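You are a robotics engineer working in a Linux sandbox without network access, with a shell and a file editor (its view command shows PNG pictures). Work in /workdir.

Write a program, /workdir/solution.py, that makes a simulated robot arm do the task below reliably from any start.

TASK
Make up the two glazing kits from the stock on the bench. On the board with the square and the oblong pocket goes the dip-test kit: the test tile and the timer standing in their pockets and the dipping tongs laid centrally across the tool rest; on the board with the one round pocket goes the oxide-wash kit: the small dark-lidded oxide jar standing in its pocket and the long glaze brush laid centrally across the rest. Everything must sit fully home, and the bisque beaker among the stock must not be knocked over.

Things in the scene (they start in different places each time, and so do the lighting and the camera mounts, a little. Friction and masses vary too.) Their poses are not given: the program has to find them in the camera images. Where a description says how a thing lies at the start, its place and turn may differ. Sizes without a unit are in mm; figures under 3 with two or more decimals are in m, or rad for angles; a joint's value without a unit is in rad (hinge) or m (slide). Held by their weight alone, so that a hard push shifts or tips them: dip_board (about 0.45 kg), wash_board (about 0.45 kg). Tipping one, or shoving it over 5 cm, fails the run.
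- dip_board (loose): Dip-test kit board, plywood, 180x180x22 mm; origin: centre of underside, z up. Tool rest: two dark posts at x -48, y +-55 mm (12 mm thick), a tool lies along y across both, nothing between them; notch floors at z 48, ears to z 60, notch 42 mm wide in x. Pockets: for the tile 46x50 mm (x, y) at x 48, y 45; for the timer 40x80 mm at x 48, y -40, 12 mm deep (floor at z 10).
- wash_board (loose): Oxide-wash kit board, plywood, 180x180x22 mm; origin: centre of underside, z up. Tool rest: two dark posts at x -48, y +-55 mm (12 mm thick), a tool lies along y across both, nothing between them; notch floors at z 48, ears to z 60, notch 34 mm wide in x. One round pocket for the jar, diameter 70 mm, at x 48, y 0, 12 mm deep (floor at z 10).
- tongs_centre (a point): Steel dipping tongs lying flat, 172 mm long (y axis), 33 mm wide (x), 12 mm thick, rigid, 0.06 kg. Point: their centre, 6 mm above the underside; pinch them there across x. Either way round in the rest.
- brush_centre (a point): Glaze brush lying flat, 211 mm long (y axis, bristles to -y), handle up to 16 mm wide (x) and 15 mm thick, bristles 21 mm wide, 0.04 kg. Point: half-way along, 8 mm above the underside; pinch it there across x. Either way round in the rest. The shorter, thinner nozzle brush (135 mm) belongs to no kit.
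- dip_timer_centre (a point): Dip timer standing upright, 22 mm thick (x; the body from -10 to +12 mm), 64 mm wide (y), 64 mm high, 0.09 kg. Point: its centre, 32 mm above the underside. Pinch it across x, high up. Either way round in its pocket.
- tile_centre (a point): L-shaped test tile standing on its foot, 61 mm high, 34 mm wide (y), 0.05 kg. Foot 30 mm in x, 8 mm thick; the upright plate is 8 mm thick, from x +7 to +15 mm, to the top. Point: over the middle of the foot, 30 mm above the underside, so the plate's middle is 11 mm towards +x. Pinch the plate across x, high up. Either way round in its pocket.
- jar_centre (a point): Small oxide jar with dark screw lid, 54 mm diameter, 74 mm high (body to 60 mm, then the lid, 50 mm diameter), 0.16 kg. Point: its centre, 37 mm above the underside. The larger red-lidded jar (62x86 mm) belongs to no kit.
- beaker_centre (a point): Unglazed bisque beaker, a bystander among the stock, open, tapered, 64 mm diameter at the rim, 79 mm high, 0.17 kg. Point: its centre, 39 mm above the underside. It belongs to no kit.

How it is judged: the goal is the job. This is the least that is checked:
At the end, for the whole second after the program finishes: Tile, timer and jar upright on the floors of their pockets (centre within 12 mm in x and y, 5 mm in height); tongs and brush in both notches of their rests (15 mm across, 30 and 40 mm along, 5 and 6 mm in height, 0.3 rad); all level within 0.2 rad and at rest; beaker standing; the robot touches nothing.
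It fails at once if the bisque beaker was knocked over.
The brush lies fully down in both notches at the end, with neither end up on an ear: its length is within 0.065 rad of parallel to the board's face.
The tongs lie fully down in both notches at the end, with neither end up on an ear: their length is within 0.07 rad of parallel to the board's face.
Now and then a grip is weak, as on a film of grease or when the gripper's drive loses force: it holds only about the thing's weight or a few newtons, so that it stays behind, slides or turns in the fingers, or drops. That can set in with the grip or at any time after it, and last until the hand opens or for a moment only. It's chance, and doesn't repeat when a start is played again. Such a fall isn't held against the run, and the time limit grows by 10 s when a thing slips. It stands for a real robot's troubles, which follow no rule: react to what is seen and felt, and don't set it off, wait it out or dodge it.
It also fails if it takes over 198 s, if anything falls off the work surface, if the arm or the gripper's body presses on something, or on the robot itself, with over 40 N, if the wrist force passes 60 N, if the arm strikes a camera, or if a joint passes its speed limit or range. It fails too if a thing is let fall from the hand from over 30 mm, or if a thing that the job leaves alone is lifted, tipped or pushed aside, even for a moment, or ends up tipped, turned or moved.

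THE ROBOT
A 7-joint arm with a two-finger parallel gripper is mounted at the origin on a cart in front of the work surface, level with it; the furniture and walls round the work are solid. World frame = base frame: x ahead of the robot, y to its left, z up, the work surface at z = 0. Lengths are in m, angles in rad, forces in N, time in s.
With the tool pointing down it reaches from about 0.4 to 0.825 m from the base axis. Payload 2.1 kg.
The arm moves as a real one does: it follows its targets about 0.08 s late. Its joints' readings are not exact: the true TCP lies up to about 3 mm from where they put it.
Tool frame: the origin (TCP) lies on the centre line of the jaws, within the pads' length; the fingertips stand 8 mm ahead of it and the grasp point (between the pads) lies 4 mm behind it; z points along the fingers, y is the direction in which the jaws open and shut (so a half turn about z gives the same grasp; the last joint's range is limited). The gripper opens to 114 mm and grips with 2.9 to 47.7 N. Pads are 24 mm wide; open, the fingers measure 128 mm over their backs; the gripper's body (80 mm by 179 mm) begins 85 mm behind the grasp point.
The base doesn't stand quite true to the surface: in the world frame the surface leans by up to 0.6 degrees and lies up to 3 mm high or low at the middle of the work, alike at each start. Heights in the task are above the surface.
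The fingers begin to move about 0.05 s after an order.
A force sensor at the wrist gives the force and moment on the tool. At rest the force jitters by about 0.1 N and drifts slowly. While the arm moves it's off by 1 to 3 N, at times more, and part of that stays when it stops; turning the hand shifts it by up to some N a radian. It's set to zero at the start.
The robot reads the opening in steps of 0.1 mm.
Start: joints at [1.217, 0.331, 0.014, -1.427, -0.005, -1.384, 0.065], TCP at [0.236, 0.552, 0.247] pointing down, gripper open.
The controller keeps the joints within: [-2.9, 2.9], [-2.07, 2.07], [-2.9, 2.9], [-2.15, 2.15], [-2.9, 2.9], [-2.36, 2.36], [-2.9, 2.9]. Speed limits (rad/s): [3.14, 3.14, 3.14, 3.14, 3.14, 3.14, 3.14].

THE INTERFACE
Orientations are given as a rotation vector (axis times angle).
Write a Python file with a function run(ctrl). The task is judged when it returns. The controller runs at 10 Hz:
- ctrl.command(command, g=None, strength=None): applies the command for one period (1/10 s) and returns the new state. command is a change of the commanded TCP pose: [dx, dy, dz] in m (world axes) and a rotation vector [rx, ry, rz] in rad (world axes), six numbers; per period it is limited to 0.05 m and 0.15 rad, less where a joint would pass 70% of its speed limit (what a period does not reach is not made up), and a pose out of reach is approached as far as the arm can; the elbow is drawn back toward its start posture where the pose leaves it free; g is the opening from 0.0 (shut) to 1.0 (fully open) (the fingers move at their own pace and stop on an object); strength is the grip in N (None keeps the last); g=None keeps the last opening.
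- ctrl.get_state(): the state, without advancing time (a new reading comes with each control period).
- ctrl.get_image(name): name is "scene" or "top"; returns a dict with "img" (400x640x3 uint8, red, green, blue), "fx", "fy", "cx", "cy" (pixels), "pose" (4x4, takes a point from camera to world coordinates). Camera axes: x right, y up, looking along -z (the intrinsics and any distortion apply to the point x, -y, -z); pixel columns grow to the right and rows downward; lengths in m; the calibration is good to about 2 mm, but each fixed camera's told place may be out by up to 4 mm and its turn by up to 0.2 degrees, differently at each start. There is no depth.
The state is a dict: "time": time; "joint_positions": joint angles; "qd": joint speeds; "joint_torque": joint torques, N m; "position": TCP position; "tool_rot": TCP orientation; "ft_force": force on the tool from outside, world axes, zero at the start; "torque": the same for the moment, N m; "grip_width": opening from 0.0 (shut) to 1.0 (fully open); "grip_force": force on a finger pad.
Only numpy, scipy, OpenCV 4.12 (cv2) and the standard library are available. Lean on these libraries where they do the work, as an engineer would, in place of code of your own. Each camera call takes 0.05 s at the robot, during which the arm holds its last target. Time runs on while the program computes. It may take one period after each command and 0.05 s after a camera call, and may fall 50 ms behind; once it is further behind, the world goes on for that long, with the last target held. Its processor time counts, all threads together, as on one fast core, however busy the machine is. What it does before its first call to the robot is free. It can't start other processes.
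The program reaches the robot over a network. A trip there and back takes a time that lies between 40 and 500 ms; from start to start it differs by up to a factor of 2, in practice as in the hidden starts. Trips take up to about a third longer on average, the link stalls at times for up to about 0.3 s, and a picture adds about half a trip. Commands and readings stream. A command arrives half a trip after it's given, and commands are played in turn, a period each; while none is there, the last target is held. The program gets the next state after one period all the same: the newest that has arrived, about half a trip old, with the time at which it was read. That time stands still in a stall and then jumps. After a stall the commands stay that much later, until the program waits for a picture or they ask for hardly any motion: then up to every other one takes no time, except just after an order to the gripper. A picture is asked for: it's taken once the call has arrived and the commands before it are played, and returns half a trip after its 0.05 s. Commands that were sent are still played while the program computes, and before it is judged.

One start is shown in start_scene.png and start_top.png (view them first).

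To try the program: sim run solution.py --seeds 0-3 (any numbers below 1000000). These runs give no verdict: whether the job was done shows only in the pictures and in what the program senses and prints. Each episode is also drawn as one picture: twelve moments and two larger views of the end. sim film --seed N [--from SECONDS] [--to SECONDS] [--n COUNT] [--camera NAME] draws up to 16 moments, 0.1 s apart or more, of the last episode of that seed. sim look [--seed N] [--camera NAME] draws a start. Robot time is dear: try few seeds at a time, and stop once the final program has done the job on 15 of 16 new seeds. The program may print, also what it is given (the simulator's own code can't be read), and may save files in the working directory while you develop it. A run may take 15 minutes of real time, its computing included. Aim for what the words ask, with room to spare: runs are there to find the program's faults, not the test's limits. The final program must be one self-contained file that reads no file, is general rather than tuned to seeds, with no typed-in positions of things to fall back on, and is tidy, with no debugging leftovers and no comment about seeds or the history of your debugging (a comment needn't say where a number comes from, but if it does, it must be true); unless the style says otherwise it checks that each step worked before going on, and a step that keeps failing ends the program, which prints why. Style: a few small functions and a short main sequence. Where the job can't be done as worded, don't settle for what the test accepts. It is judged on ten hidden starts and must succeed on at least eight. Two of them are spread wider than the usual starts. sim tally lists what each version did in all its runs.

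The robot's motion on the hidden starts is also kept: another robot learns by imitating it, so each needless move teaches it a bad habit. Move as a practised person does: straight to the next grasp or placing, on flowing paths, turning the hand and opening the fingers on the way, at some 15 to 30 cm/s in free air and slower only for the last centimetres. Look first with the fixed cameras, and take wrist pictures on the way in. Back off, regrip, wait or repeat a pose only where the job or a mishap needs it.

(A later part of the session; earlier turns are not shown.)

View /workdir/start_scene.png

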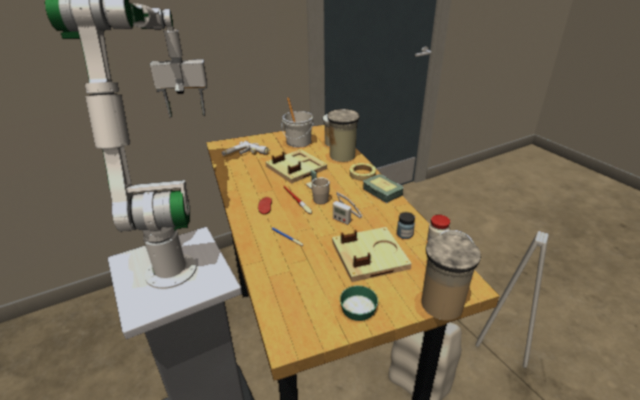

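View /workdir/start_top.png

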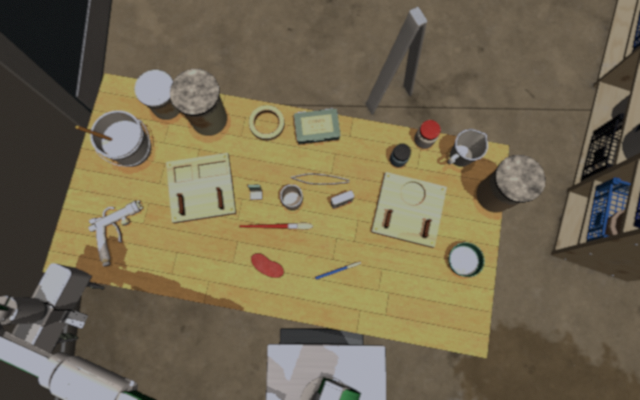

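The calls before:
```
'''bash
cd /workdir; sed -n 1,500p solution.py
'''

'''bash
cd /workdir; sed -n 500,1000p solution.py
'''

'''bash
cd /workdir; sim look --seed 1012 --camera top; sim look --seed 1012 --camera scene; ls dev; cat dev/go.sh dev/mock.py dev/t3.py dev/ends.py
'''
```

```text
"""Make up the dip-test kit and the oxide-wash kit.

Things are found by drawing simple models of them into both fixed cameras' pictures. Grasps and paths are
chosen on a height map of what was found. After a mishap, and at the end, the arm clears the view and looks again.

Poses of things are 4x4 matrices. A hand pose is (x, y, z, yaw, pitch): the jaws always shut along the level
direction `yaw`, and the fingers lean about that line by `pitch`. Models are in mm, all else in m.
"""
from collections import Counter, namedtuple
from copy import copy
from itertools import product

import cv2
import numpy as np
from scipy import fft
from scipy.ndimage import uniform_filter1d
from scipy.optimize import least_squares
from scipy.spatial.distance import cdist
from scipy.spatial.transform import Rotation

MM = 1e-3
UP = np.array([0.0, 0.0, 1.0])
BENCH = np.array([0.97, 2.33, 3.38]) * MM  # the surface is z = BENCH . (x, y, 1), measured by touch
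AREA = np.array([[0.26, -0.58], [0.92, 0.62]])  # corners of the region that is searched


class Failure(Exception):
    """The job cannot go on."""


class Mishap(Exception):
    """A step went wrong and may be tried again after a fresh look."""


# ---------------------------------------------------------------- geometry and models

def frame(position=(0, 0, 0), turn=(0, 0, 0)):
    pose = np.eye(4)
    pose[:3, :3], pose[:3, 3] = Rotation.from_rotvec(turn).as_matrix(), position
    return pose


def apply(pose, points):
    return points @ np.swapaxes(pose[..., :3, :3], -1, -2) + pose[..., None, :3, 3]


def nudged(pose, step):
    """The pose shifted by step[:3] and turned about its own origin by step[3:], in world axes."""
    moved = frame(turn=step[3:]) @ pose
    moved[:3, 3] = pose[:3, 3] + step[:3]
    return moved


def bench_z(place):
    return BENCH[0] * place[0] + BENCH[1] * place[1] + BENCH[2]


def grid(*axes):
    return np.array(list(product(*axes)), float)


def rect(x0, x1, y0, y1, z):
    return np.array([(x0, y0, z), (x1, y0, z), (x1, y1, z), (x0, y1, z)], float)


def ring(radius, z, x=0.0, sides=16):
    angle = (np.arange(sides) + 0.5) * 2 * np.pi / sides
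    return np.c_[x + radius * np.cos(angle), radius * np.sin(angle), np.full(sides, z)]


def walls(low, high, colour):
    return [(np.array([low[i - 1], low[i], high[i], high[i - 1]]), colour) for i in range(len(low))]


def prism(low, high, colour):
    return walls(low, high, colour) + [(low[::-1], colour), (high, colour)]


def box(x0, x1, y0, y1, z0, z1, colour):
    return prism(rect(x0, x1, y0, y1, z0), rect(x0, x1, y0, y1, z1), colour)


def drum(radius, z0, z1, colour):
    return prism(ring(radius, z0), ring(radius, z1), colour)


def rod(stations, colour):
    """A round bar along y through (y, radius) stations."""
    rings = [ring(radius, y, sides=6)[:, [1, 2, 0]] for y, radius in stations]
    return [walls(a, b, colour) for a, b in zip(rings, rings[1:])]


def band(stations, colour):
    """A thin strip on edge through (x, y) stations."""
    return [prism(*[np.array([(xa - 1.2, ya, z), (xa + 1.2, ya, z), (xb + 1.2, yb, z), (xb - 1.2, yb, z)])
                    for z in (-5, 5)], colour) for (xa, ya), (xb, yb) in zip(stations, stations[1:])]


def board(notch, pockets):
    slab = box(-90, 90, -90, 90, 0, 22, PLYWOOD) + [f for rim in pockets for f in walls(rim, rim - 12 * UP, PLYWOOD)]
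    a, b = -48 - notch / 2, -48 + notch / 2
    post = [(a - 6, b + 6, 22, 48), (a - 6, a, 48, 60), (b, b + 6, 48, 60)]
    return [slab] + [box(x0, x1, y - 6, y + 6, z0, z1, WALNUT) for y in (-55, 55) for x0, x1, z0, z1 in post]


def timer():
    marks = [(-24, 24, 1, 24, DISPLAY), (-22, -14, -20, -12, RED), (-4, 4, -20, -12, BLACK), (14, 22, -20, -12, BLACK)]
    return [box(-10, 12, -31, 31, -32, 32, WHITE) + [box(-11, -10, *mark)[0] for mark in marks]]


class Shape:
    """A model made of convex parts, each a list of (corners, colour) faces, perhaps round about one of its axes."""

    def __init__(self, parts, round_about=None):
        faces = [face * MM for part in parts for face, _ in part]
        normals = np.array([np.cross(f[1] - f[0], f[2] - f[1]) for f in faces])
        self.round_about = round_about
        self.points = np.vstack(faces)
        self.starts = np.cumsum([0] + [len(face) for face in faces])
        self.normals = normals / np.linalg.norm(normals, axis=1, keepdims=True)
        self.colours = np.array([colour for part in parts for _, colour in part])
        self.hulls = [np.unique(np.vstack([face for face, _ in part]), axis=0) * MM for part in parts]
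        self.hubs = np.array([hull.mean(0) for hull, part in zip(self.hulls, parts) for _ in part])
        self.edges = np.unique(np.vstack([f + t * (np.roll(f, 1, 0) - f) for f in faces
                                          for t in (0, 1 / 3, 2 / 3)]).round(3), axis=0)


# Red, green and blue as multiples of the bench's.
PLYWOOD, WALNUT, STEEL = (1.05, 1.19, 1.42), (0.48, 0.40, 0.48), (0.85, 1.05, 1.70)
WHITE, BISQUE, TEAL = (1.13, 1.45, 2.35), (1.08, 1.28, 1.90), (0.62, 0.95, 1.40)
RED, BRISTLE, BLACK = (0.78, 0.35, 0.48), (1.08, 1.30, 1.70), (0.30, 0.37, 0.57)
BLUE, DISPLAY, GREY, SLIP = (0.55, 0.85, 1.55), (0.65, 0.90, 1.25), (0.72, 0.88, 1.33), (0.88, 1.02, 1.30)
TONG_ARM = np.array([(3, -86), (10, -45), (14, -15), (15, 10), (11, 45), (0.5, 86)])
TUB = Shape([prism(ring(53, 0), ring(59, 177), SLIP),
             walls(ring(63, 177), ring(63, 189), BLACK) + [(ring(62, 189), GREY)]], 2)

SHAPES = {
    "dip_board": Shape(board(42, [rect(25, 71, 20, 70, 22), rect(28, 68, -80, 0, 22)])),
    "wash_board": Shape(board(34, [ring(35, 22, x=48)])),
    "tub": TUB,
    "other_tub": TUB,
    "jar": Shape([drum(27, -37, 23, BLUE), drum(25, 23, 37, BLACK)], 2),
    "beaker": Shape([walls(ring(29, 40), ring(22, -33), GREY) + [(ring(22, -33), STEEL)]
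                     + walls(ring(25, -39), ring(32, 40), BISQUE) + walls(ring(32, 40), ring(29, 40), BISQUE)], 2),
    "timer": Shape(timer()),
    "brush": Shape(rod([(-34, 7.5), (0, 7), (105.5, 3)], RED) + rod([(-62, 8), (-34, 8)], WHITE)
                   + rod([(-105.5, 4), (-85, 10.5), (-62, 8)], BRISTLE), 1),
    "tile": Shape([box(-15, 15, -17, 17, -30, -22, BISQUE), box(7, 15, -17, 17, -22, -10, BISQUE),
                   box(7, 15, -17, 17, -10, 31, TEAL)]),
    "tongs": Shape(band(TONG_ARM, STEEL) + band(TONG_ARM * (-1, 1), STEEL)),
}
BOARDS = ("dip_board", "wash_board")
TOOLS = ("brush", "tongs")
TUBS = ("tub", "other_tub")  # tall enough to be in the way of the gripper's body
HOMES = {"tile": ("dip_board", (48, 45, 40)), "timer": ("dip_board", (48, -40, 42)),
         "tongs": ("dip_board", (-48, 0, 54)), "jar": ("wash_board", (48, 0, 47)),
         "brush": ("wash_board", (-48, 0, 55.5))}
UPRIGHT = [(0, 0, 0)]
TOPPLED = [(0, np.pi / 2, 0), (0, -np.pi / 2, 0), (np.pi / 2, 0, 0), (-np.pi / 2, 0, 0)]
FALLEN = {"jar": TOPPLED[:1], "timer": TOPPLED, "tile": TOPPLED[:1] + TOPPLED[2:] + [(0, -1.96, 0)]}


def home(name, world):
    on, place = HOMES[name]
    return world[on] @ frame(np.array(place) * MM)


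def resting(name, pose):
    """The pose raised or lowered until the thing's lowest point is on the bench."""
    lowest = apply(pose, SHAPES[name].points)[:, 2].min()
    return frame((bench_z(pose[:3, 3]) - lowest) * UP) @ pose


class World(dict):
    """Poses by name, and the places on the bench taken up by odds and ends that have no model."""
    oddments = np.zeros((0, 3))


def without(world, *names):
    rest = copy(world)
    for name in names:
        rest.pop(name, None)
    return rest


# ---------------------------------------------------------------- seeing

FINE = 4  # drawings are made this many times finer than the picture
OPPONENT = np.array([[0.5, 0.5, 0.0], [1.2, -1.2, 0.0], [-0.4, -0.4, 0.8]], np.float32)
FREE = np.eye(6)
FLAT = FREE[[0, 1, 5]]
EVEN = 0.8  # share of an even colour offset that is forgiven in a misfit
POOR_FIT = 0.7
TRIM = (0, 1.5 * MM, 0)  # offsets the mean gap between where things were put and where they were then seen


class View:
    """A fixed camera and its latest picture, as brightness, redness and blueness against the bench."""

    def __init__(self, ctrl, name):
        self.ctrl, self.name = ctrl, name
        shot = ctrl.get_image(name)
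        self.pose = frame(TRIM) @ shot["pose"]
        self.focal, self.centre = np.array([-shot["fx"], shot["fy"]]), np.array([shot["cx"], shot["cy"]])
        u, v = self.project(np.mgrid[0.33:0.75:70j, -0.42:0.66:180j, 0:0:1j].reshape(3, -1).T).astype(int).T
        bench = shot["img"][v, u]
        self.wood, self.mix = np.median(bench, axis=0), OPPONENT.copy()
        white = OPPONENT @ (bench[bench[:, 2] >= np.percentile(bench[:, 2], 99)].mean(0) / self.wood - 1)
        usual = OPPONENT @ (np.array(WHITE) - 1)
        self.mix[1] += (usual[1] / usual[2] - white[1] / white[2]) * OPPONENT[2]  # undo the light's tint
        self.first, self.on_bench = bench + 1.0, (v, u)
        self.look(shot)
        self.backdrop = np.zeros_like(self.image)

    def look(self, shot=None):
        picture = (shot or self.ctrl.get_image(self.name))["img"]
        exposure = np.median((picture[self.on_bench] + 1.0) / self.first, axis=0)
        self.image = (picture / exposure / self.wood - 1).astype(np.float32) @ self.mix.T

    def learn_backdrop(self, world):
        """Keep what the picture shows beyond the drawing of the things that stay put."""
        self.backdrop = self.image.copy()
        fixed = without(world, *HOMES)
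        for name, pose in fixed.items():
            patch = Patch(self, name, pose, fixed)
            labels, palette = patch.draw(pose)
            patch.backdrop[:] = patch.seen - soften(palette[:, :3].take(labels, axis=0))
        for name in HOMES:
            self.blot(self.backdrop, name, world[name], 5)

    def blot(self, image, name, pose, pen=1):
        """Set a thing's silhouette to zero, outlined with a pen so many pixels wide."""
        outline = cv2.convexHull(np.int32(self.project(apply(pose, SHAPES[name].points)) + 0.5))
        cv2.polylines(cv2.fillConvexPoly(image, outline, (0, 0, 0)), [outline], True, (0, 0, 0), pen)

    def project(self, points, pose=None):
        pose = self.pose if pose is None else pose
        local = (points - pose[:3, 3]) @ pose[:3, :3]
        return self.centre + self.focal * local[..., :2] / local[..., 2:]

    def point_at(self, pixel, z):
        ray = self.pose[:3, :3] @ np.r_[(pixel - self.centre) / self.focal, 1.0]
        return self.pose[:3, 3] + ray * (z - self.pose[2, 3]) / ray[2]

    def window(self, points, margin):
        pixels, size = self.project(points), np.array(self.image.shape[1::-1])
        low = np.clip(pixels.min(0) - margin, 0, size - 2).astype(int)
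        high = np.clip(pixels.max(0) + margin + 2, low + 2, size).astype(int)
        return low, np.s_[low[1]:high[1], low[0]:high[0]]


def soften(drawing):
    """Bring a drawing to the camera's resolution and sharpness."""
    small = cv2.resize(np.float32(drawing), None, fx=1 / FINE, fy=1 / FINE, interpolation=cv2.INTER_AREA)
    return cv2.GaussianBlur(small, (0, 0), 0.75)


def unshadowed(image):
    """Play down such darkening as a shadow could cause."""
    out = image.copy()
    out[..., 0] -= 0.7 * image[..., 0].clip(-0.45, 0)
    return out


class Patch:
    """The part of one view round a thing, to be compared with a drawing of it among its neighbours."""

    def __init__(self, view, name, pose, world, margin=6):
        self.view, self.name = view, name
        self.corner, window = view.window(apply(pose, SHAPES[name].points), margin)
        self.seen, self.backdrop = view.image[window], view.backdrop[window]
        self.behind, self.before = np.zeros((2, self.seen.shape[0] * FINE, self.seen.shape[1] * FINE), np.uint16)
        self.palette = np.array([[0, 0, 0, 1]])  # a colour for each label, and whether the backdrop adds to it
        for other, at in sorted(without(world, name).items(), key=lambda item: -self.depth(*item)):
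            if np.linalg.norm(view.project(at[:3, 3]) - view.project(pose[:3, 3])) < 100:
                layer = self.behind if self.depth(other, at) > self.depth(name, pose) else self.before
                self.palette = self.paint(layer, other, at)

    def depth(self, name, pose):
        return np.linalg.norm(pose[:3, 3] - self.view.pose[:3, 3]) + (name in BOARDS)

    def paint(self, labels, name, pose):
        """Draw a thing's visible faces as labels; return the palette extended by their colours."""
        shape = SHAPES[name]
        points, normals = apply(pose, shape.points), shape.normals @ pose[:3, :3].T
        pixels = np.rint(((self.view.project(points) - self.corner + 0.5) * FINE - 0.5) * 16).astype(np.int32)
        facing = np.sum(normals * (self.view.pose[:3, 3] - points[shape.starts[:-1]]), axis=1) > 0
        order = np.argsort((apply(pose, shape.hubs) @ (4 * UP + self.view.pose[:3, 2])).round(6), kind="stable")
        for i in order[facing[order]].tolist():
            cv2.fillConvexPoly(labels, pixels[shape.starts[i]:shape.starts[i + 1]], len(self.palette) + i, shift=4)
        colours = (shape.colours * (0.5 + 0.5 * normals[:, 2:].clip(0)) - 1) @ OPPONENT.T
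        return np.float32(np.vstack([self.palette, np.insert(colours, 3, name not in HOMES, axis=1)]))

    def draw(self, pose):
        labels = self.behind.copy()
        palette = self.paint(labels, self.name, pose)
        return np.where(self.before > 0, self.before, labels), palette

    def picture(self, labels, palette):
        drawing = soften(palette.take(labels, axis=0))
        return drawing[..., :3] + drawing[..., 3:] * self.backdrop

    def equations(self, pose, steps):
        """Robust normal equations for the pose steps, with the faces' colours left nearly free."""
        labels, palette = self.draw(pose)
        used = np.flatnonzero(np.bincount(labels.ravel()))
        cover = np.array([soften(labels == k).ravel() for k in used])
        error = raw = (self.seen - self.picture(labels, palette)).reshape(-1, 3)
        for _ in range(2):
            weight = np.tile(1 / (1 + (unshadowed(error) ** 2).sum(1) / 0.2 ** 2), (3, 1, 1))
            weight[0] /= 1 + (error[:, 0].clip(None, 0) / 0.12) ** 2
            explain = np.linalg.inv((cover * weight) @ cover.T + np.eye(len(used), dtype="f") / 2) @ (cover * weight)
            tint = np.einsum("ckp,pc->kc", explain, raw)
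            error = raw - cover.T @ tint
        palette[used, :3] += tint
        ahead, back = (np.array([self.picture(self.draw(nudged(pose, step))[0], palette) for step in side])
                       for side in (steps, -steps))
        slopes = (ahead - back).reshape(len(steps), -1, 3).transpose(2, 0, 1) / 2
        weighted, unexplained = slopes * weight, slopes - slopes @ explain.transpose(0, 2, 1) @ cover
        return np.c_[np.einsum("cip,cjp->ij", weighted, unexplained), np.einsum("cip,pc->i", weighted, error)]

    def telling(self, labels):
        """The pixels that say whether the thing is there: its own and a narrow border."""
        return cv2.dilate(soften(labels >= len(self.palette)), np.ones((3, 3))) > 0.1

    def errors(self, pose):
        """How far the drawing is from the picture, and how far from a drawing without the thing."""
        labels, palette = self.draw(pose)
        near, empty = self.telling(labels), np.where(self.before > 0, self.before, self.behind)
        drawn, *others = (image[near] + (1, 0, 0) for image in
                          (self.picture(labels, palette), self.seen, self.picture(empty, palette)))
        light = ((others * drawn).sum(2) / (drawn ** 2).sum(1)).clip(0.55, 1.4)
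        error = others - drawn * (1 + 0.7 * (light[..., None] - 1))
        return (error ** 2).sum((1, 2)) - EVEN * (error.sum(1) ** 2).sum(1) / (len(drawn) + 1)


def misfit(views, name, pose, world):
    """0 where the drawing is perfect, 1 where nothing is there. A view in which the thing is hidden hardly counts."""
    error, contrast = np.transpose([Patch(view, name, pose, world).errors(pose) for view in views]) + 0.01
    return np.average((error / contrast).clip(0, 1.2), weights=contrast / (contrast + 1))


def fit(views, name, pose, world, freedoms=FLAT, rounds=8):
    """Refine a pose along the given freedoms until its drawing agrees with the views."""
    shape, patches = SHAPES[name], [Patch(view, name, pose, world) for view in views]
    steps = freedoms * np.repeat([1.5 * MM, 1.5 * MM / np.linalg.norm(shape.points, axis=1).mean()], 3)
    if shape.round_about:
        axis = pose[:3, shape.round_about]
        steps[:, 3:] -= np.outer(steps[:, 3:] @ axis, axis)
    for _ in range(rounds):
        system = sum(patch.equations(pose, steps) for patch in patches)
        move = (1.3 * np.linalg.solve(system[:, :-1] + 0.01 * np.eye(len(steps)), system[:, -1])).clip(-2.5, 2.5)
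        pose = nudged(pose, move @ steps)
        if np.abs(move).max() < 0.12:
            break
    return pose


def bench_outline(image):
    wood = np.uint8(np.all(np.abs(image) < (0.22, 0.15, 0.09), axis=2))
    return cv2.convexHull(cv2.findNonZero(cv2.morphologyEx(wood, cv2.MORPH_OPEN, np.ones((5, 5)))))


def likeness(spectrum, size, model, near):
    """One minus the misfit of a drawing at every place in a picture, from the picture's and its square's spectra."""
    model = (model - EVEN * model[near > 0].mean(0)) * near[..., None]
    kernel = fft.fft(fft.rfft(np.dstack([2 * model, -near]).transpose(2, 0, 1), size[1]), size[0], axis=1).conj()
    sums = fft.irfft2(spectrum[:3] * kernel[3], size)
    match = fft.irfft2((spectrum * kernel).sum(0), size) + EVEN * (sums ** 2).sum(0) / near.sum()
    return match / (model ** 2).sum()


def trial_poses(name, stance):
    """Enough poses to cover a thing's looks from above, as it turns and as it is seen more from the side."""
    shape, lying = SHAPES[name], frame(turn=stance)
    step = 0.0105 / min(np.linalg.norm(apply(lying, shape.points)[:, :2], axis=1).max(), 0.085)
    if name in BOARDS:
        trials = product((-0.25, 0.35), np.arange(-1.6, 1.6, step))
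    elif shape.round_about == 2 and not any(stance):
        trials = product(np.linspace(-0.36, 0.36, 5), [0.0])
    else:
        trials = product([0.0], np.arange(-np.pi, np.pi, step))
    return [resting(name, frame((AREA[:, 0].mean(), y, 0), yaw * UP) @ lying) for y, yaw in trials]


def candidates(view, name, stances, count, known):
    """For each stance, the `count` poses on the bench that best match what the known things leave unexplained."""
    corner, window = view.window(grid(*AREA.T, [0]), 0)
    image, bench = unshadowed(view.image - view.backdrop), bench_outline(view.image[window])
    for other, pose in known.items():
        view.blot(image, other, pose)
    area = image[window]
    size = [fft.next_fast_len(n, True) for n in area.shape[:2]]
    spectrum = fft.rfft2(np.dstack([area, (area ** 2).sum(2)]).transpose(2, 0, 1), size)
    for stance in stances:
        found, kept = [], []
        for pose in trial_poses(name, stance):
            patch = Patch(view, name, pose, {}, margin=3)
            labels, palette = patch.draw(pose)
            near = np.float32(patch.telling(labels))
            match = likeness(spectrum, size, unshadowed(soften(palette[:, :3].take(labels, axis=0))), near)
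            match = match[:area.shape[0] - near.shape[0], :area.shape[1] - near.shape[1]].copy()
            for _ in range(count):
                _, score, _, at = cv2.minMaxLoc(match)
                cv2.circle(match, at, 12, -9, -1)
                pixel = view.project(pose[:3, 3]) - patch.corner + at
                if cv2.pointPolygonTest(bench, tuple(pixel), True) > -5:
                    found.append((score, view.point_at(corner + pixel, pose[2, 3]), pose))
        for _, place, pose in sorted(found, key=lambda item: -item[0]):
            if len(kept) < count and all(np.linalg.norm(place - other[:3, 3]) > 0.04 for other in kept):
                kept.append(resting(name, frame(place - pose[:3, 3]) @ pose))
        yield from kept


def locate(top, name, world):
    """Find a thing that stands on the bench the right way up."""
    guesses = [fit([top], name, pose, world, rounds=2) for pose in candidates(top, name, UPRIGHT, 4, world)]
    if guesses:
        pose = fit([top], name, min(guesses, key=lambda guess: misfit([top], name, guess, world)), world)
        if misfit([top], name, pose, world) < POOR_FIT:
            return pose
    raise Failure(f"cannot see the {name}")


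def locate_tubs(views):
    """Find the two tall tubs by their mottled grey lids."""
    top, (radius, _, height) = views[0], TUB.points.max(0)
    corner, window = top.window(grid(*AREA.T, [height]), 0)
    area = top.image[window]
    speckle = np.minimum(*(cv2.morphologyEx(area[..., 0], cv2.MORPH_GRADIENT, np.ones(n)) for n in ((1, 7), (7, 1))))
    mottled = np.float32((speckle > 0.07) & (area[..., 2] > 0.28) & (area[..., 0] < 0.1))
    size = int(np.ptp(top.project(ring(radius, height, AREA[:, 0].mean()))[:, 0])) | 1
    score = cv2.filter2D(mottled, -1, cv2.getStructuringElement(cv2.MORPH_ELLIPSE, (size, size)))
    for name in TUBS:
        at = cv2.minMaxLoc(score)[3]
        cv2.circle(score, at, size, 0, -1)
        yield name, fit([top], name, resting(name, frame(top.point_at(corner + at, height))), {})


def locate_boards(views):
    """Find both boards and tell them apart by the dark lines of their pockets' walls."""
    def dip_likeness(pose):
        total = 0.0
        for view in views:
            at = fit([view], BOARDS[0], pose, {}, rounds=2)
            patches = [Patch(view, name, at, {}) for name in BOARDS]
            pixels = view.project(apply(at, grid(range(5, 85, 2), range(-82, 83, 2), [22]) * MM))
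            pictures = [(p.picture(*p.draw(at)), p.corner) for p in patches] + [(view.image, 0)]
            dip, wash, seen = (cv2.remap(cv2.morphologyEx(picture[..., 0], cv2.MORPH_BLACKHAT, np.ones((7, 7))),
                                         np.float32([pixels - corner]), None, cv2.INTER_LINEAR)[0]
                               for picture, corner in pictures)
            total += np.corrcoef(dip - wash, seen)[0, 1]
        return total

    poses = [fit(views[:1], BOARDS[0], pose, {}, rounds=2) for pose in candidates(views[0], BOARDS[0], UPRIGHT, 6, {})]
    best, *rest = sorted(poses, key=lambda pose: misfit(views, BOARDS[0], pose, {}))
    poses = [best] + [pose for pose in rest if np.linalg.norm((pose - best)[:2, 3]) > 0.17][:1]
    poses.sort(key=dip_likeness, reverse=True)
    boards = {name: fit(views[:1], name, pose, {}) for name, pose in zip(BOARDS, poses)}
    if len(boards) < 2 or any(misfit(views, name, pose, {}) > POOR_FIT for name, pose in boards.items()):
        raise Failure("cannot see both boards")
    return boards


def locate_oddments(top, world):
    """Points of the bench that show neither wood, nor shadow, nor a known thing."""
    strange = np.uint8((np.hypot(0.65 * top.image[..., 1], top.image[..., 2]) > 0.2) | (top.image[..., 0] < -0.66))
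    for name, pose in world.items():
        top.blot(strange, name, pose, 7)
    places = np.mgrid[AREA[0, 0]:AREA[1, 0]:2 * MM, AREA[0, 1]:AREA[1, 1]:2 * MM, 0.005:0.005:1j].reshape(3, -1).T
    u, v = np.rint(top.project(places)).astype(int).clip(0, np.array(strange.shape[::-1]) - 1).T
    return places[cv2.medianBlur(strange, 3)[v, u] > 0]


def reconcile(views, world):
    """Share out the two cameras' disagreement between their mounts, and move the things to match."""
    names = [*BOARDS, *HOMES, "beaker"]
    places = np.array([world[name][:3, 3] for name in names])
    side = np.array([fit(views[1:], name, world[name], world)[:3, 3] for name in names])
    pixels = [views[0].project(places), views[1].project(side)]

    def mounts(x):
        return [nudged(view.pose, step * np.repeat([2 * MM, 0.0015], 3)) for view, step in zip(views, (x[:6], x[6:12]))]

    def errors(x):
        moved = places + x[12:].reshape(-1, 3) * (20 * MM, 20 * MM, 0.3 * MM)
        return np.r_[x, np.ravel([(v.project(moved, m) - p) / 0.25 for v, m, p in zip(views, mounts(x), pixels)])]

    before = {name: views[0].project(pose[:3, 3]) for name, pose in world.items()}
    solved = least_squares(errors, np.zeros(12 + places.size), loss="soft_l1", ftol=1e-3)
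    views[0].pose, views[1].pose = mounts(solved.x)
    for name, pose in world.items():
        pose[:3, 3] = views[0].point_at(before[name], pose[2, 3])


def survey(views):
    """Find everything at the start. Returns poses by name."""
    world = World(locate_boards(views) | dict(locate_tubs(views)))
    for name in SHAPES:
        if name not in world:
```

```text
        if name not in world:
            world[name] = locate(views[0], name, world)
    reconcile(views, world)
    for view in views:
        view.learn_backdrop(world)
    world.oddments = locate_oddments(views[0], world)
    return world


def settle(views, name, pose, world):
    """If a fitted pose is within the noise of lying flat on its support, make it so."""
    axis = np.abs(pose[2, :3]).argmax()
    up = UP - pose[2, 1] * pose[:3, 1] if name == "brush" else pose[:3, axis] * np.sign(pose[2, axis])
    if up[2] < np.cos(0.17) or (name in TOOLS and abs(pose[2, 1]) > 0.05):
        return pose
    level = nudged(pose, np.r_[0, 0, 0, np.cross(up, UP)])
    rise = Terrain(without(world, name)).overlap(apply(level, SHAPES[name].edges), 0)
    return fit(views, name, frame(rise * UP) @ level, world) if abs(rise) < 7 * MM else pose


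def relocate(views, name, world):
    """Find a thing that may have fallen anywhere, any way up."""
    def badness(pose):
        turn = Rotation.from_matrix(pose[:3, :3] @ world[name][:3, :3].T).magnitude()
        return misfit(views, name, pose, world) + 0.01 * turn + 0.3 * np.linalg.norm((pose - world[name])[:2, 3])

    top, ground, guesses = views[0], Terrain(without(world, name)), [world[name]]
    for pose in candidates(top, name, UPRIGHT + FALLEN.get(name, []), 8, without(world, name, *BOARDS)):
        rise = ground.height(apply(pose, SHAPES[name].edges), 0).mean() - bench_z(pose[:3, 3])
        for z in pose[2, 3] + rise + np.array((0, 0.012, 0.024) if name in TOOLS else (0,)):
            raised = frame(top.point_at(top.project(pose[:3, 3]), z) - pose[:3, 3]) @ pose
            guesses += [nudged(raised, FREE[5] * quarter * np.pi / 2) for quarter in range(1 if name in TOOLS else 4)]
    pose = min((fit(views, name, guess, world, FREE, 5) for guess in sorted(guesses, key=badness)[:8]), key=badness)
    pose = fit(views, name, pose, world, FREE, 12)
    if misfit(views, name, pose, world) > POOR_FIT:
        raise Mishap(f"cannot see the {name}")
    return settle(views, name, pose, world)


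def is_home(name, world):
    off = np.linalg.inv(home(name, world)) @ world[name]
    if name in TOOLS:
        at_posts = apply(off, grid([0], (-0.055, 0.055), [0]))
        return np.all(np.abs(at_posts[:, [0, 2]]) < (0.013, 0.007)) and abs(off[1, 3]) < 0.015
    return np.all(np.abs(off[:3, 3]) < (0.011, 0.011, 0.009)) and off[2, 2] > np.cos(0.15)


def review(views, world, handled):
    """Look again and bring the poses of the boards and of the handled things up to date."""
    for view in views:
        view.look()
    for name in BOARDS:
        pose = fit(views, name, world[name], world)
        if np.abs(apply(pose, SHAPES[name].hubs) - apply(world[name], SHAPES[name].hubs)).max() > 2.5 * MM:
            world[name] = pose
    for name in handled:
        seen = {**world, name: fit(views, name, world[name], world, FREE)}
        seated = is_home(name, seen) and misfit(views, name, seen[name], world) < 0.5
        world[name] = seen[name] if seated else relocate(views, name, world)


# ---------------------------------------------------------------- planning

DOWN = Rotation.from_matrix([[0, 1, 0], [1, 0, 0], [0, 0, -1]])
SHOULDER, UPPER_ARM, FOREARM, TOOL, SIDESTEP = 0.2136, 0.475, 0.4515, 0.3322, 0.037  # fitted to the arm's readings
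FOLDED = 0.452  # least distance kept between shoulder and wrist
BODY = np.vstack([grid(np.linspace(-40, 35, 5), np.linspace(-94, 94, 11), (-87, -185)),
                  grid([-58], (-16, 0, 16), (-87, -135))]) * MM
ASKEW = 0.65  # sine of the greatest tilt that shutting the jaws is trusted to right
LET_GO = 14 * MM  # how much the jaws open to free a thing
PERIOD, TICKS = 0.1, 4  # paths are checked TICKS times a period
TRAVEL, CLIMB, CREEP, SWING = 0.27, 0.18, 0.04, 1.1  # m/s, and rad/s for the last

# Ways to pinch each thing: TCP in its frame, direction of the jaws, width, and how much less that way is liked.
PINCHES = {
    "tile": [((11, 0, 13), 0, 8, 0), ((11, 0, 13), np.pi / 2, 34, 0.5)],
    "timer": [((1, 0, 12), 0, 22, 0), ((1, 0, 12), np.pi / 2, 64, 0.5)],
    "jar": [((0, 0, -1), yaw, 54, 0) for yaw in np.arange(12) * np.pi / 12],
    "brush": [((0, y, 2.5), 0, 15, abs(y) / 25) for y in (0, -25, 25)],
    "tongs": [((0, y, 4.5), 0, 33, abs(y) / 20) for y in (0, -20, 20)],
}
Plan = namedtuple("Plan", "cost name pick place width opening target")


def level_frames(hands):
    hands = np.atleast_2d(hands)
    frames = np.tile(np.eye(4), (len(hands), 1, 1))
    frames[:, :3, :3] = (Rotation.from_euler("ZX", hands[:, 3:]) * DOWN).as_matrix()
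    frames[:, :3, 3] = hands[:, :3]
    return frames


def wrists(frames):
    return (frames[:, :3, 3] - TOOL * frames[:, :3, 2] - SHOULDER * UP).T


def hand_frames(hands):
    """Tool frames for hand poses. Near the base the wrist leans out a little, as the elbow can fold no further."""
    frames = level_frames(hands)
    x, y, z = wrists(frames)
    lean = ((np.sqrt((FOLDED ** 2 - z * z).clip(0)) - np.hypot(x, y)) / TOOL).clip(0, 0.2)
    turn = np.c_[-y, x, 0 * z] * (lean / np.hypot(x, y))[:, None]
    frames[:, :3, :3] = Rotation.from_rotvec(turn).as_matrix() @ frames[:, :3, :3]
    return frames


def hand_poses(frames):
    """The nearest hand poses with level jaws, their yaws taken within the last joint's turn."""
    place, jaws, fingers = frames[:, :3, 3], frames[:, :3, 1], frames[:, :3, 2]
    middle = np.arctan2(place[:, 1], place[:, 0]) - np.pi / 2
    yaw = middle + (np.arctan2(jaws[:, 1], jaws[:, 0]) - middle + np.pi) % (2 * np.pi) - np.pi
    return np.c_[place, yaw, np.arctan2(fingers[:, 1] * np.cos(yaw) - fingers[:, 0] * np.sin(yaw), -fingers[:, 2])]


def hand_points(opening):
    sides = np.outer((-1, 1), opening / 2 + np.array([0, 8 * MM])).ravel()
    return np.vstack([grid(np.linspace(-0.012, 0.012, 4), sides, (0.008, -0.02, -0.05)), BODY])


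def reachable(hands, spare=0.0):
    """Whether the elbow and wrist stay inside their ranges, and the wrist bent, with the elbow up."""
    frames = hand_frames(hands)
    x, y, z = wrists(frames)
    out = np.sqrt((x * x + y * y - SIDESTEP ** 2).clip(1e-6))
    heading = np.arctan2(y, x) + np.arctan2(SIDESTEP, out)
    bend = np.arccos(((out ** 2 + z * z - UPPER_ARM ** 2 - FOREARM ** 2) / (2 * UPPER_ARM * FOREARM)).clip(-1, 1))
    slope = np.arctan2(out, z) + np.arctan2(UPPER_ARM * np.sin(bend), FOREARM + UPPER_ARM * np.cos(bend))
    wrist = Rotation.from_euler("ZY", np.c_[heading, slope]).inv().as_matrix() @ frames[:, :3, :3]
    roll, spin = np.arctan2(wrist[:, 1, 2], wrist[:, 0, 2]), np.arctan2(-wrist[:, 2, 1], wrist[:, 2, 0])
    unwound = np.abs(spin - (heading - hands[:, 3] - np.pi / 2)) < np.pi
    return ((0.45 + spare < bend) & (bend < 2.145) & (wrist[:, 2, 2] < np.cos(0.35 + spare)) & (wrist[:, 2, 2] > -0.6)
            & (np.abs(roll) < 2.4) & (np.abs(spin) < 2.85 - spare) & unwound)


class Terrain:
    """Height maps of the things on the bench, each widened by one of the margins."""
    CELL, ORIGIN, SIZE = 2 * MM, np.array([0.05, -0.7]), (475, 750)
    ODDMENT = 0.09  # the height allowed for things without a model, in the widened maps only
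    PENALTIES = {4: 20.0, 8: 2.0, 14: 0.3, 22: 0.1}  # for coming within so many mm of something

    def __init__(self, world):
        rows, columns = np.ogrid[:self.SIZE[0], :self.SIZE[1]]
        top = np.float32(bench_z((self.ORIGIN[0] + rows * self.CELL, self.ORIGIN[1] + columns * self.CELL)))
        parts = [apply(pose, hull) for name, pose in world.items() for hull in SHAPES[name].hulls]
        for part in sorted(parts, key=lambda points: points[:, 2].max()):
            cv2.fillConvexPoly(top, cv2.convexHull(self.cells(part)[:, ::-1].copy()), part[:, 2].max())
        self.maps = {0: top.copy()}
        np.maximum.at(top, tuple(self.cells(world.oddments).T), np.float32(self.ODDMENT))
        for last, margin in zip([0, *self.PENALTIES], self.PENALTIES):
            disc = cv2.getStructuringElement(cv2.MORPH_ELLIPSE, (margin - last + 1,) * 2)
            self.maps[margin] = top = cv2.dilate(top, disc)

    def cells(self, points):
        return np.rint((points[..., :2] - self.ORIGIN) / self.CELL).astype(np.int32)

    def height(self, points, margin):
        return self.maps[margin].take(self.cells(points) @ (self.SIZE[1], 1), mode="clip")

    def overlap(self, points, margin):
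        """How far each set of points would have to rise to be clear."""
        return (self.height(points, margin) - points[..., 2]).max(-1)

    def cost(self, hands, opening):
        points = apply(hand_frames(hands), hand_points(opening))
        crowding = sum(penalty * (self.overlap(points, margin) > 0) for margin, penalty in self.PENALTIES.items())
        possible = reachable(hands, 0.1) & reachable(hands + (0, 0, 0.12, 0, 0)) & (self.overlap(points, 0) < 0)
        return np.where(possible, crowding + 0.5 * hands[:, 4] ** 2, np.inf)


def pinches(name, pose):
    """Yield (tool frame, width, dislike). A thing that is not upright may be taken with the hand leaning."""
    leans = [0.0] if pose[2, 2] > 0.98 or name in TOOLS else np.radians(np.arange(-90, 91, 15))
    for (point, yaw, width, dislike), flip, lean in product(PINCHES[name], (0, np.pi), leans):
        yield pose @ level_frames([*np.array(point) * MM, yaw + flip, lean]), width * MM, dislike
    if name == "jar" and abs(pose[2, 2]) < 0.3:  # between lid and base
        for flip, lean in product((0, np.pi), leans):
            yield level_frames([*pose[:3, 3] + 0.01 * UP, np.arctan2(pose[1, 2], pose[0, 2]) + flip, lean]), 74 * MM, 0


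def grasps(name, pose, terrain):
    """Yield (dislike, hand pose, tool in the thing's frame, width) for the pinches that its support leaves room for."""
    for tool, width, dislike in pinches(name, pose):
        askew, pick = abs(tool[0, 2, 1]), hand_poses(tool)[0]
        if askew < ASKEW and abs(pick[4]) < 1.1:
            points = apply(hand_frames(pick)[0], hand_points(width + 10 * MM))
            rise = max(terrain.overlap(points, 0) + 2.5 * MM, 0.0)
            if points[:, 2].min() + rise < pick[2]:
                pick[2] = tool[0, 2, 3] = pick[2] + rise
                yield dislike + 4 * askew + 50 * rise, pick, np.linalg.inv(pose) @ tool[0], width


def best_plan(name, world, targets, hand):
    """The cheapest way to take a thing to one of the target poses, starting from the given hand pose."""
    terrain, best = Terrain(without(world, name)), Plan(np.inf, name, *[None] * 5)
    for dislike, pick, hold, width in grasps(name, world[name], terrain):
        places = hand_poses(targets @ hold)
        turn = np.abs(places[:, 3] - pick[3])  # the more a thing is turned, the less the cameras' errors cancel
        effort = (dislike + np.linalg.norm(pick[:2] - hand[:2]) + 0.12 * abs(pick[3] - hand[3])
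                  + 0.15 * turn + 0.2 * turn ** 2 + 0.2 * np.linalg.norm(places[:, :2] - pick[:2], axis=1))
        effort[np.abs((targets @ hold)[:, 2, 1]) > ASKEW] = np.inf
        for slack, risk in ((28 * MM, 0.0), (20 * MM, 0.2), (13 * MM, 1.5)):
            costs = effort + risk + terrain.cost(pick[None], width + slack)
            if costs.min() < best.cost:
                costs += terrain.cost(places, width + LET_GO)
                i = costs.argmin()
                if costs[i] < best.cost:
                    best = Plan(costs[i], name, pick, places[i], width, width + slack, targets[i])
    return best


def destinations(name, world):
    """Yield lists of target poses, best first: home, upright on a free spot, and on a free spot as it lies."""
    turns = [frame(turn=yaw * UP) for yaw in np.arange(12) * np.pi / 6]
    seat = frame(1.5 * MM * UP * (name in TOOLS)) @ home(name, world)
    yield [seat @ turn for turn in turns[::1 if name == "jar" else 6]]
    terrain = Terrain(without(world, name))
    spots = [frame(spot) for spot in grid(np.arange(0.46, 0.69, 0.04), np.arange(-0.24, 0.33, 0.04), [0])]
    for stance in (np.eye(4), frame(-world[name][:3, 3]) @ world[name]):
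        poses = [resting(name, spot @ turn @ stance) for spot in spots for turn in turns]
        yield [pose for pose in poses if terrain.overlap(apply(pose, SHAPES[name].edges), 22) < 2 * MM]


def plan_move(name, world, hand):
    """The plan for the best destination that the hand has room for, or else the least cramped one."""
    plans = []
    for targets in filter(None, destinations(name, world)):
        plans.append(best_plan(name, world, np.array(targets), hand))
        if plans[-1].cost < Terrain.PENALTIES[4] and (len(plans) > 1 or abs(plans[0].place[4]) < 0.3):
            return plans[-1]
    return min(plans, key=lambda plan: plan.cost)


def timed(corners, speeds):
    """A flowing motion through the corner poses, TICKS poses a period."""
    legs = np.diff(corners, axis=0)
    times = np.maximum(np.linalg.norm(legs[:, :3], axis=1) / speeds, np.hypot(legs[:, 3], 1.8 * legs[:, 4]) / SWING)
    times = np.r_[0, np.cumsum(times + 1e-6)] + 0.17
    clock = np.arange(1, np.ceil((times[-1] + 0.15) / PERIOD) * TICKS + 1) * PERIOD / TICKS
    path = uniform_filter1d([np.interp(clock, times, column) for column in corners.T], 15, mode="nearest").T
    path[-1] = corners[-1]
    return path


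def arcs(start, goal, creep):
    """Yield up-across-down paths, the lowest and straightest first, slow for the last `creep` metres."""
    rise, lean, along = np.eye(5)[2], np.eye(5)[4], np.linspace(0, 1, 9)[:, None]
    span = goal[:2] - start[:2]
    sideways = np.r_[-span[1], span[0], 0, 0, 0] / max(np.linalg.norm(span), 0.2)
    options = product(np.arange(0.03, 0.28, 0.015), (0, -0.035, 0.035, -0.07, 0.07, -0.11, 0.11), (0, 1))
    for lift, bow, straighten in sorted(options, key=lambda option: np.abs(option) @ (1, 0.45, 0.1)):
        cruise = min(goal[2], 0.1) + lift
        over_start = start + max(cruise - start[2], 0.03 * (start[2] < 0.2)) * rise
        over_goal = goal + max(cruise - goal[2], 0) * rise
        across = over_start + along * (over_goal - over_start) + np.sin(np.pi * along) * bow * sideways
        corners = np.vstack([start, over_start, across * (1 - straighten * lean), over_goal, goal + creep * rise, goal])
        yield timed(corners, [CLIMB] + [TRAVEL] * 10 + [CLIMB, CREEP])


def route(start, goal, points, world, creep):
    """The first path on which the given points of the tool frame keep clear of things, one pose a period."""
    terrain = Terrain(world)
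    for path in arcs(start, goal, creep):
        drift = [np.linalg.norm((path - end) * (1, 1, 0, 0.08, 0.08), axis=1) for end in (start, goal)]
        away = path[np.minimum(*drift) > 2 * MM]  # straight up and down was checked with the grasp
        if all(terrain.overlap(apply(hand_frames(part), points), 14).max() < -0.012
               for part in (away[::8], away) if len(part)) and reachable(path[3 * TICKS::TICKS]).all():
            return path[TICKS - 1::TICKS]
    raise Failure("no clear path")


# ---------------------------------------------------------------- moving

JAWS, GRIP, BUMP = 0.114, 14.0, 5.0  # full opening in m; grip, and the force that counts as a touch, in N
START = (0.236, 0.552, 0.247)  # the commanded TCP at the start; the reading sags a little below it
TRIES = 6


class Arm:
    """Streams hand poses to the controller and keeps track of the commanded one."""

    def __init__(self, ctrl):
        self.ctrl, self.opening = ctrl, JAWS
        self.state = ctrl.get_state()
        self.hand = hand_poses(frame(START, self.state["tool_rot"])[None])[0] * (1, 1, 1, 1, 0)
        self.target = hand_frames(self.hand)[0]

    @property
    def gap(self):
        return self.state["grip_width"] * JAWS

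    def step(self, hand):
        target = hand_frames(hand)[0]
        turn = Rotation.from_matrix(target[:3, :3] @ self.target[:3, :3].T).as_rotvec()
        self.state = self.ctrl.command(np.r_[(target - self.target)[:3, 3], turn], self.opening / JAWS, GRIP)
        self.hand, self.target = hand, target

    def follow(self, path, holding=None):
        """Run along a path. If something is touched, go back to where that began and return False."""
        readings = {self.state["time"]: self.state}
        for i, hand in enumerate(path):
            self.step(hand)
            if holding and self.gap < max(holding - 10 * MM, holding / 2) and self.state["grip_force"] < 1:
                raise Mishap("it slipped out of the fingers")
            readings[self.state["time"]] = self.state
            recent = list(readings.values())[-15:]
            forces = np.array([state["ft_force"] for state in recent])
            push = forces[-2:] - np.median(forces, axis=0)  # a touch lasts; the jolt of a stalled link does not
            if len(recent) > 6 and np.linalg.norm(push, axis=1).min() > BUMP and push[0] @ push[1] > BUMP ** 2:
                first = np.linalg.norm(path[:i, :3] - recent[-2]["position"], axis=1).argmin()
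                for back in path[first:i][::-1]:
                    self.step(back)
                return False
        return True

    def resync(self):
        """At rest, take over the measured pose if the controller has cut a move short."""
        self.step(self.hand)
        actual = frame(self.state["position"], self.state["tool_rot"])
        if np.linalg.norm((actual - self.target)[:3, 3]) > 5 * MM or np.abs(actual - self.target).max() > 0.03:
            self.hand, self.target = hand_poses(actual[None])[0], actual

    def grip(self, width, meanwhile):
        """Shut the jaws on a thing of the given width, using the time they take to call `meanwhile`."""
        self.opening = 0.0
        self.step(self.hand)
        meanwhile()
        for _ in range(15):
            self.step(self.hand)
            if self.gap < 0.5 * width or (self.gap < width + 6 * MM and self.state["grip_force"] > 2):
                break
        if not 0.6 * width < self.gap < width + 6 * MM:
            raise Mishap(f"the jaws shut to {self.gap / MM:.0f} mm instead of {width / MM:.0f} mm")

    def release(self, opening):
        enough, self.opening = min(self.gap + 2 * MM, opening - MM), opening
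        for _ in range(15):
            self.step(self.hand)
            if self.gap > enough:
                return
        raise Failure("the jaws do not open")


class Aim:
    """Learns the offset between camera and hand from where things, centred by the jaws, are seen to have landed."""

    def __init__(self, top):
        self.top, self.offset, self.landed = top, np.zeros(5), None
        self.weights, self.sums = 0.3 * np.eye(2), np.zeros(2)

    def update(self, world):
        if self.landed:
            (plan, offset), self.landed = self.landed, None
            self.top.look()
            seen = fit([self.top], plan.name, plan.target, world)
            miss, jaws = (seen - plan.target)[:2, 3], level_frames(plan.place)[0, :2, 1]
            if np.linalg.norm(miss) < 10 * MM and misfit([self.top], plan.name, seen, world) < 0.3:
                self.weights += np.outer(jaws, jaws)
                self.sums += jaws * (jaws @ (offset[:2] - miss))
                self.offset = np.r_[np.linalg.solve(self.weights, self.sums), 0, 0, 0]

    def place(self, plan, gripped_with):
        """The corrected hand pose for setting down a thing that was gripped with an older offset."""
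        before, after = level_frames([plan.pick, plan.place])[:, :2, 0]
        return plan.place + self.offset - np.r_[after * (before @ (self.offset - gripped_with)[:2]), 0, 0, 0]


def carry(arm, place, load, world):
    """Take the held points to their place and leave them supported there."""
    gap = arm.gap
    for sag in (0.01, 0.04, 0.07):  # room for the thing having slid down in the fingers
        points = np.vstack([hand_points(gap), load - sag * hand_frames(place)[0, 2, :3]])
        arm.follow(route(arm.hand, place, points, world, 14 * MM), holding=gap)
        if np.linalg.norm((arm.hand - place)[:2]) < 5 * MM:
            if arm.hand[2] > place[2] + 4 * MM:
                raise Mishap("it touched down early")
            return
    raise Failure("the held thing keeps catching on something")


def transfer(arm, plan, world, aim, again):
    """Pick a thing up and set it down as planned, keeping its pose in `world` up to date."""
    name, offset = plan.name, aim.offset
    in_hand = np.linalg.inv(hand_frames(plan.pick)[0]) @ world[name]
    fingers = np.vstack([hand_points(arm.opening), hand_points(plan.opening)])
    reach = route(arm.hand, plan.pick + offset, fingers, world, 25 * MM if again else 4 * MM)
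    arm.follow(reach[:4])
    arm.opening = plan.opening
    if not arm.follow(reach[4:]):
        raise Mishap("the hand touched something on the way in")
    try:
        arm.grip(plan.width, meanwhile=lambda: aim.update(world))
        carry(arm, aim.place(plan, offset), apply(in_hand, SHAPES[name].edges), without(world, name))
    except Mishap:
        world[name] = frame(arm.state["position"], arm.state["tool_rot"]) @ in_hand
        arm.release(arm.gap + LET_GO)
        raise
    arm.release(plan.width + LET_GO)
    world[name], aim.landed = plan.target, (plan, aim.offset)


def hidden(views, hand, world):
    """Roughly how much of the kit the drawn-in arm hides from the cameras."""
    bones = np.linspace([hand[:3], hand[:3] + TOOL * UP], [hand[:3] + TOOL * UP, (SHOULDER + UPPER_ARM) * UP], 9)
    places = np.array([world[name][:3, 3] for name in (*BOARDS, *HOMES)])
    gaps = [cdist(view.project(places), view.project(bones.reshape(-1, 3))).min(1) for view in views]
    return (1 - gaps[0] / 65).clip(0).sum() + (1 - gaps[1] / 40).clip(0).sum()


def clear_view(arm, views, world):
    """Lift the hand and draw it aside to a new place, out of the cameras' way."""
    bearings = np.arange(-0.9, 1.3, 0.1)
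    spots = [np.r_[0.4 * np.cos(b), 0.4 * np.sin(b), 0.23, np.clip(arm.hand[3], b - 4, b + 1), 0] for b in bearings]
    aside = min((spot for spot in spots if np.linalg.norm((spot - arm.hand)[:3]) > 0.12),
                key=lambda spot: np.linalg.norm((spot - arm.hand)[:3]) + hidden(views, spot, world))
    if not arm.follow(route(arm.hand, aside, hand_points(arm.opening), world, 0)):
        raise Mishap("the hand touched something while drawing back")


def put_away(arm, aim, world, tries):
    """Move things, strays first and then the handiest, until all should be home or a fresh look is needed."""
    while todo := [name for name in HOMES if not is_home(name, world)]:
        plans = [plan_move(name, world, arm.hand) for name in todo]
        plan = min(plans, key=lambda option: option.cost - 3 * (option.name in tries))
        tries[plan.name] += 1
        if plan.cost == np.inf:
            raise Failure(f"no safe way to take the {plan.name} as it lies")
        if tries[plan.name] > TRIES:
            raise Failure(f"the {plan.name} is still not home after {TRIES} tries")
        try:
            transfer(arm, plan, world, aim, tries[plan.name] > 1)
        except Mishap as mishap:
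            print(f"{plan.name}: {mishap}")
            return
        if not is_home(plan.name, world):
            return


def inspect(arm, views, world, handled):
    """Check the work with both cameras, moving the arm again if something cannot be seen."""
    for _ in range(3):
        try:
            clear_view(arm, views, world)
            review(views, world, handled)
            arm.resync()
            return
        except Mishap as mishap:
            print(mishap)
    raise Failure("cannot make out how things lie")


def run(ctrl):
    cv2.setNumThreads(1)
    try:
        views = [View(ctrl, "top"), View(ctrl, "scene")]
        world, arm, aim, tries = survey(views), Arm(ctrl), Aim(views[0]), Counter()
        while not all(is_home(name, world) for name in HOMES):
            put_away(arm, aim, world, tries)
            inspect(arm, views, world, tries)
        print("both kits are made up")
    except Failure as reason:
        print(f"stopped: {reason}")
```

```text
picture: /workdir/pics/look_264.png
picture: /workdir/pics/look_265.png
an.py
cap.py
drop.py
ed.py
ends.py
final.txt
final2.txt
fk.py
go.sh
mock.py
probe.pkl
probe.py
reg.py
runs.txt
rv.py
set.pkl
t1.pkl
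t1.py
t2.py
t3.py
t4.py
t5.py
tr.py
try.py
vis.py
wrap.py
cd /workdir; cat solution.py dev/wrap.py $2 > dev/try.py; sim run dev/try.py --seeds $1 | tee -a dev/runs.txt
import sys,pickle,time,io,contextlib;sys.path.insert(0,'.')
import solution as S
from solution import *
D=pickle.load(open('dev/set.pkl','rb'));T=S.transfer
class C:
    def __init__(s,d):s.d=d;s.p=np.array(START);s.r=Rotation.from_rotvec([2.6186,1.732,-.007]);s.t=0;s.w=0;s.g=1;s.big=0;s.top=0;s.c=None;s.slow=0
    def get_image(s,n):return s.d[n]
    def get_state(s):return dict(time=s.t,position=s.p.copy(),tool_rot=s.r.as_rotvec(),ft_force=np.zeros(3),grip_width=s.g,grip_force=14)
    def command(s,a,g,f):
        if s.c:s.slow=max(s.slow,time.process_time()-s.c)
        s.p+=a[:3];s.r=Rotation.from_rotvec(a[3:])*s.r;s.t+=.1;s.g=g or s.w/JAWS;s.big=max(s.big,np.linalg.norm(a[:3])/.05,np.linalg.norm(a[3:])/.15)
        if g==0:s.top=max(s.top,s.p[2])
        s.c=time.process_time();return s.get_state()
def one(k):
    c=C(D[k]);h=[]
    def tr(arm,plan,*a):c.w=plan.width;T(arm,plan,*a)
    S.transfer=tr;S.review=lambda V,W,_:h.append(hidden(V,c.p,W));o=io.StringIO()
    with contextlib.redirect_stdout(o):S.run(c)
    if o.getvalue()!='both kits are made up\n':print(k,o.getvalue())
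    return c.t,c.big,c.top,c.slow,sum(h),np.arctan2(c.p[1],c.p[0])
from multiprocessing import Pool
print(np.percentile(Pool(4).map(one,[k for k in range(130) if k!=76]),[0,10,50,90,100],axis=0).round(2))
import sys,pickle,time;sys.path.insert(0,'.')
from solution import *
import solution as S
D=pickle.load(open('dev/set.pkl','rb'))
class C:
    def __init__(s,d):s.d=d
    def get_image(s,n):return s.d[n]
def one(s):
    cv2.setNumThreads(1);t=time.process_time();c=C(D[s]);V=[View(c,'top'),View(c,'scene')]
    try:W=survey(V)
    except Failure as e:print(s,e);return
    t1=time.process_time();M={n:[misfit([v],n,W[n],W) for v in V] for n in W};W0=dict(W)
    im=D[s]['top']['img'][...,::-1].copy()
    u,v=V[0].project(W.oddments).round().astype(int).T;im[v,u]=(255,0,255)
    for i,(n,p) in enumerate(W.items()):
        u=V[0].project(p[:3,3]).astype(int);cv2.putText(im,dict(timer='ti',tile='L',tongs='to',beaker='be',brush='br').get(n,n[0]),u+(-5,4),0,.5,(255,0,0),1)
    cv2.putText(im,str(s),(155,95),0,.5,(0,0,255),2)
    for n in W:
        if M[n][0]>.35:print(s,n,np.round(M[n],2),W[n][:2,3].round(2))
    hand=np.array([.236,.552,.247,-.4,0]);todo=list(HOMES);o=[];T=0
    while todo:
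        p=min((plan_move(n,W,hand) for n in todo),key=lambda p:p.cost);todo.remove(p.name)
        if p.cost==np.inf:o.append(p.name+' INF');continue
        try:
            a=route(hand,p.pick,hand_points(p.opening),W,.004);b=route(p.pick,p.place,np.vstack([hand_points(p.width),apply(np.linalg.inv(hand_frames(p.pick)[0])@W[p.name],SHAPES[p.name].edges)]),without(W,p.name),.014)
        except Mishap:o.append(p.name+' NOPATH');continue
        T+=len(a)+len(b);W[p.name]=p.target;hand=p.place
        o.append(f"{p.name}{'' if is_home(p.name,W) else '!!'} {p.cost:.1f} w{p.width*1e3:.0f}+{(p.opening-p.width)*1e3:.0f} y{p.pick[3]:.1f}>{p.place[3]:.1f} h{(b[:,2].max()-p.pick[2])*1e3:.0f}")
    if any(k in ' '.join(o) for k in('!!','INF','NOPATH','w64','w34','+13','+20','>-3','>-2')):print(s,T,' | '.join(o))
    return M,t1-t,time.process_time()-t1,im[80:270,150:530],W0
if __name__=='__main__':
    from multiprocessing import Pool
    out=[o for o in Pool(4).map(one,[s for s in range(len(D)) if True]) if o];np.set_printoptions(precision=2,suppress=True)
    print(np.mean([o[1:3] for o in out],0))
    for n in SHAPES:print(n,*np.percentile([o[0][n] for o in out if n in o[0]],[50,90,100],axis=0).T)
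    for n in SHAPES:print(n,*np.percentile([o[4][n][:2,3]*1000 for o in out if n in o[0]],[0,2,50,98,100],axis=0).T.round())
    out.sort(key=lambda o:max(np.mean(m) for n,m in o[0].items() if n not in TUBS))
    ims=[o[3] for o in out][-60:];ims+=[ims[0]*0]*(60-len(ims))
    cv2.imwrite('v.png',np.vstack([np.hstack(ims[i*5:i*5+5]) for i in range(12)]))
import cv2,re,sys,numpy as np
fs=re.findall(r'picture: (\S+)',open(sys.argv[1]).read());r=[]
for f in fs:
    im=cv2.imread(f);r.append(np.hstack([cv2.resize(im[810:1010,110:500],(780,400),interpolation=2),cv2.resize(im[825:975,790:1010],(587,400),interpolation=2)]))
for k,n in enumerate(('v.png','v2.png')):cv2.imwrite(n,np.vstack(r[4*k:4*k+4]))
```

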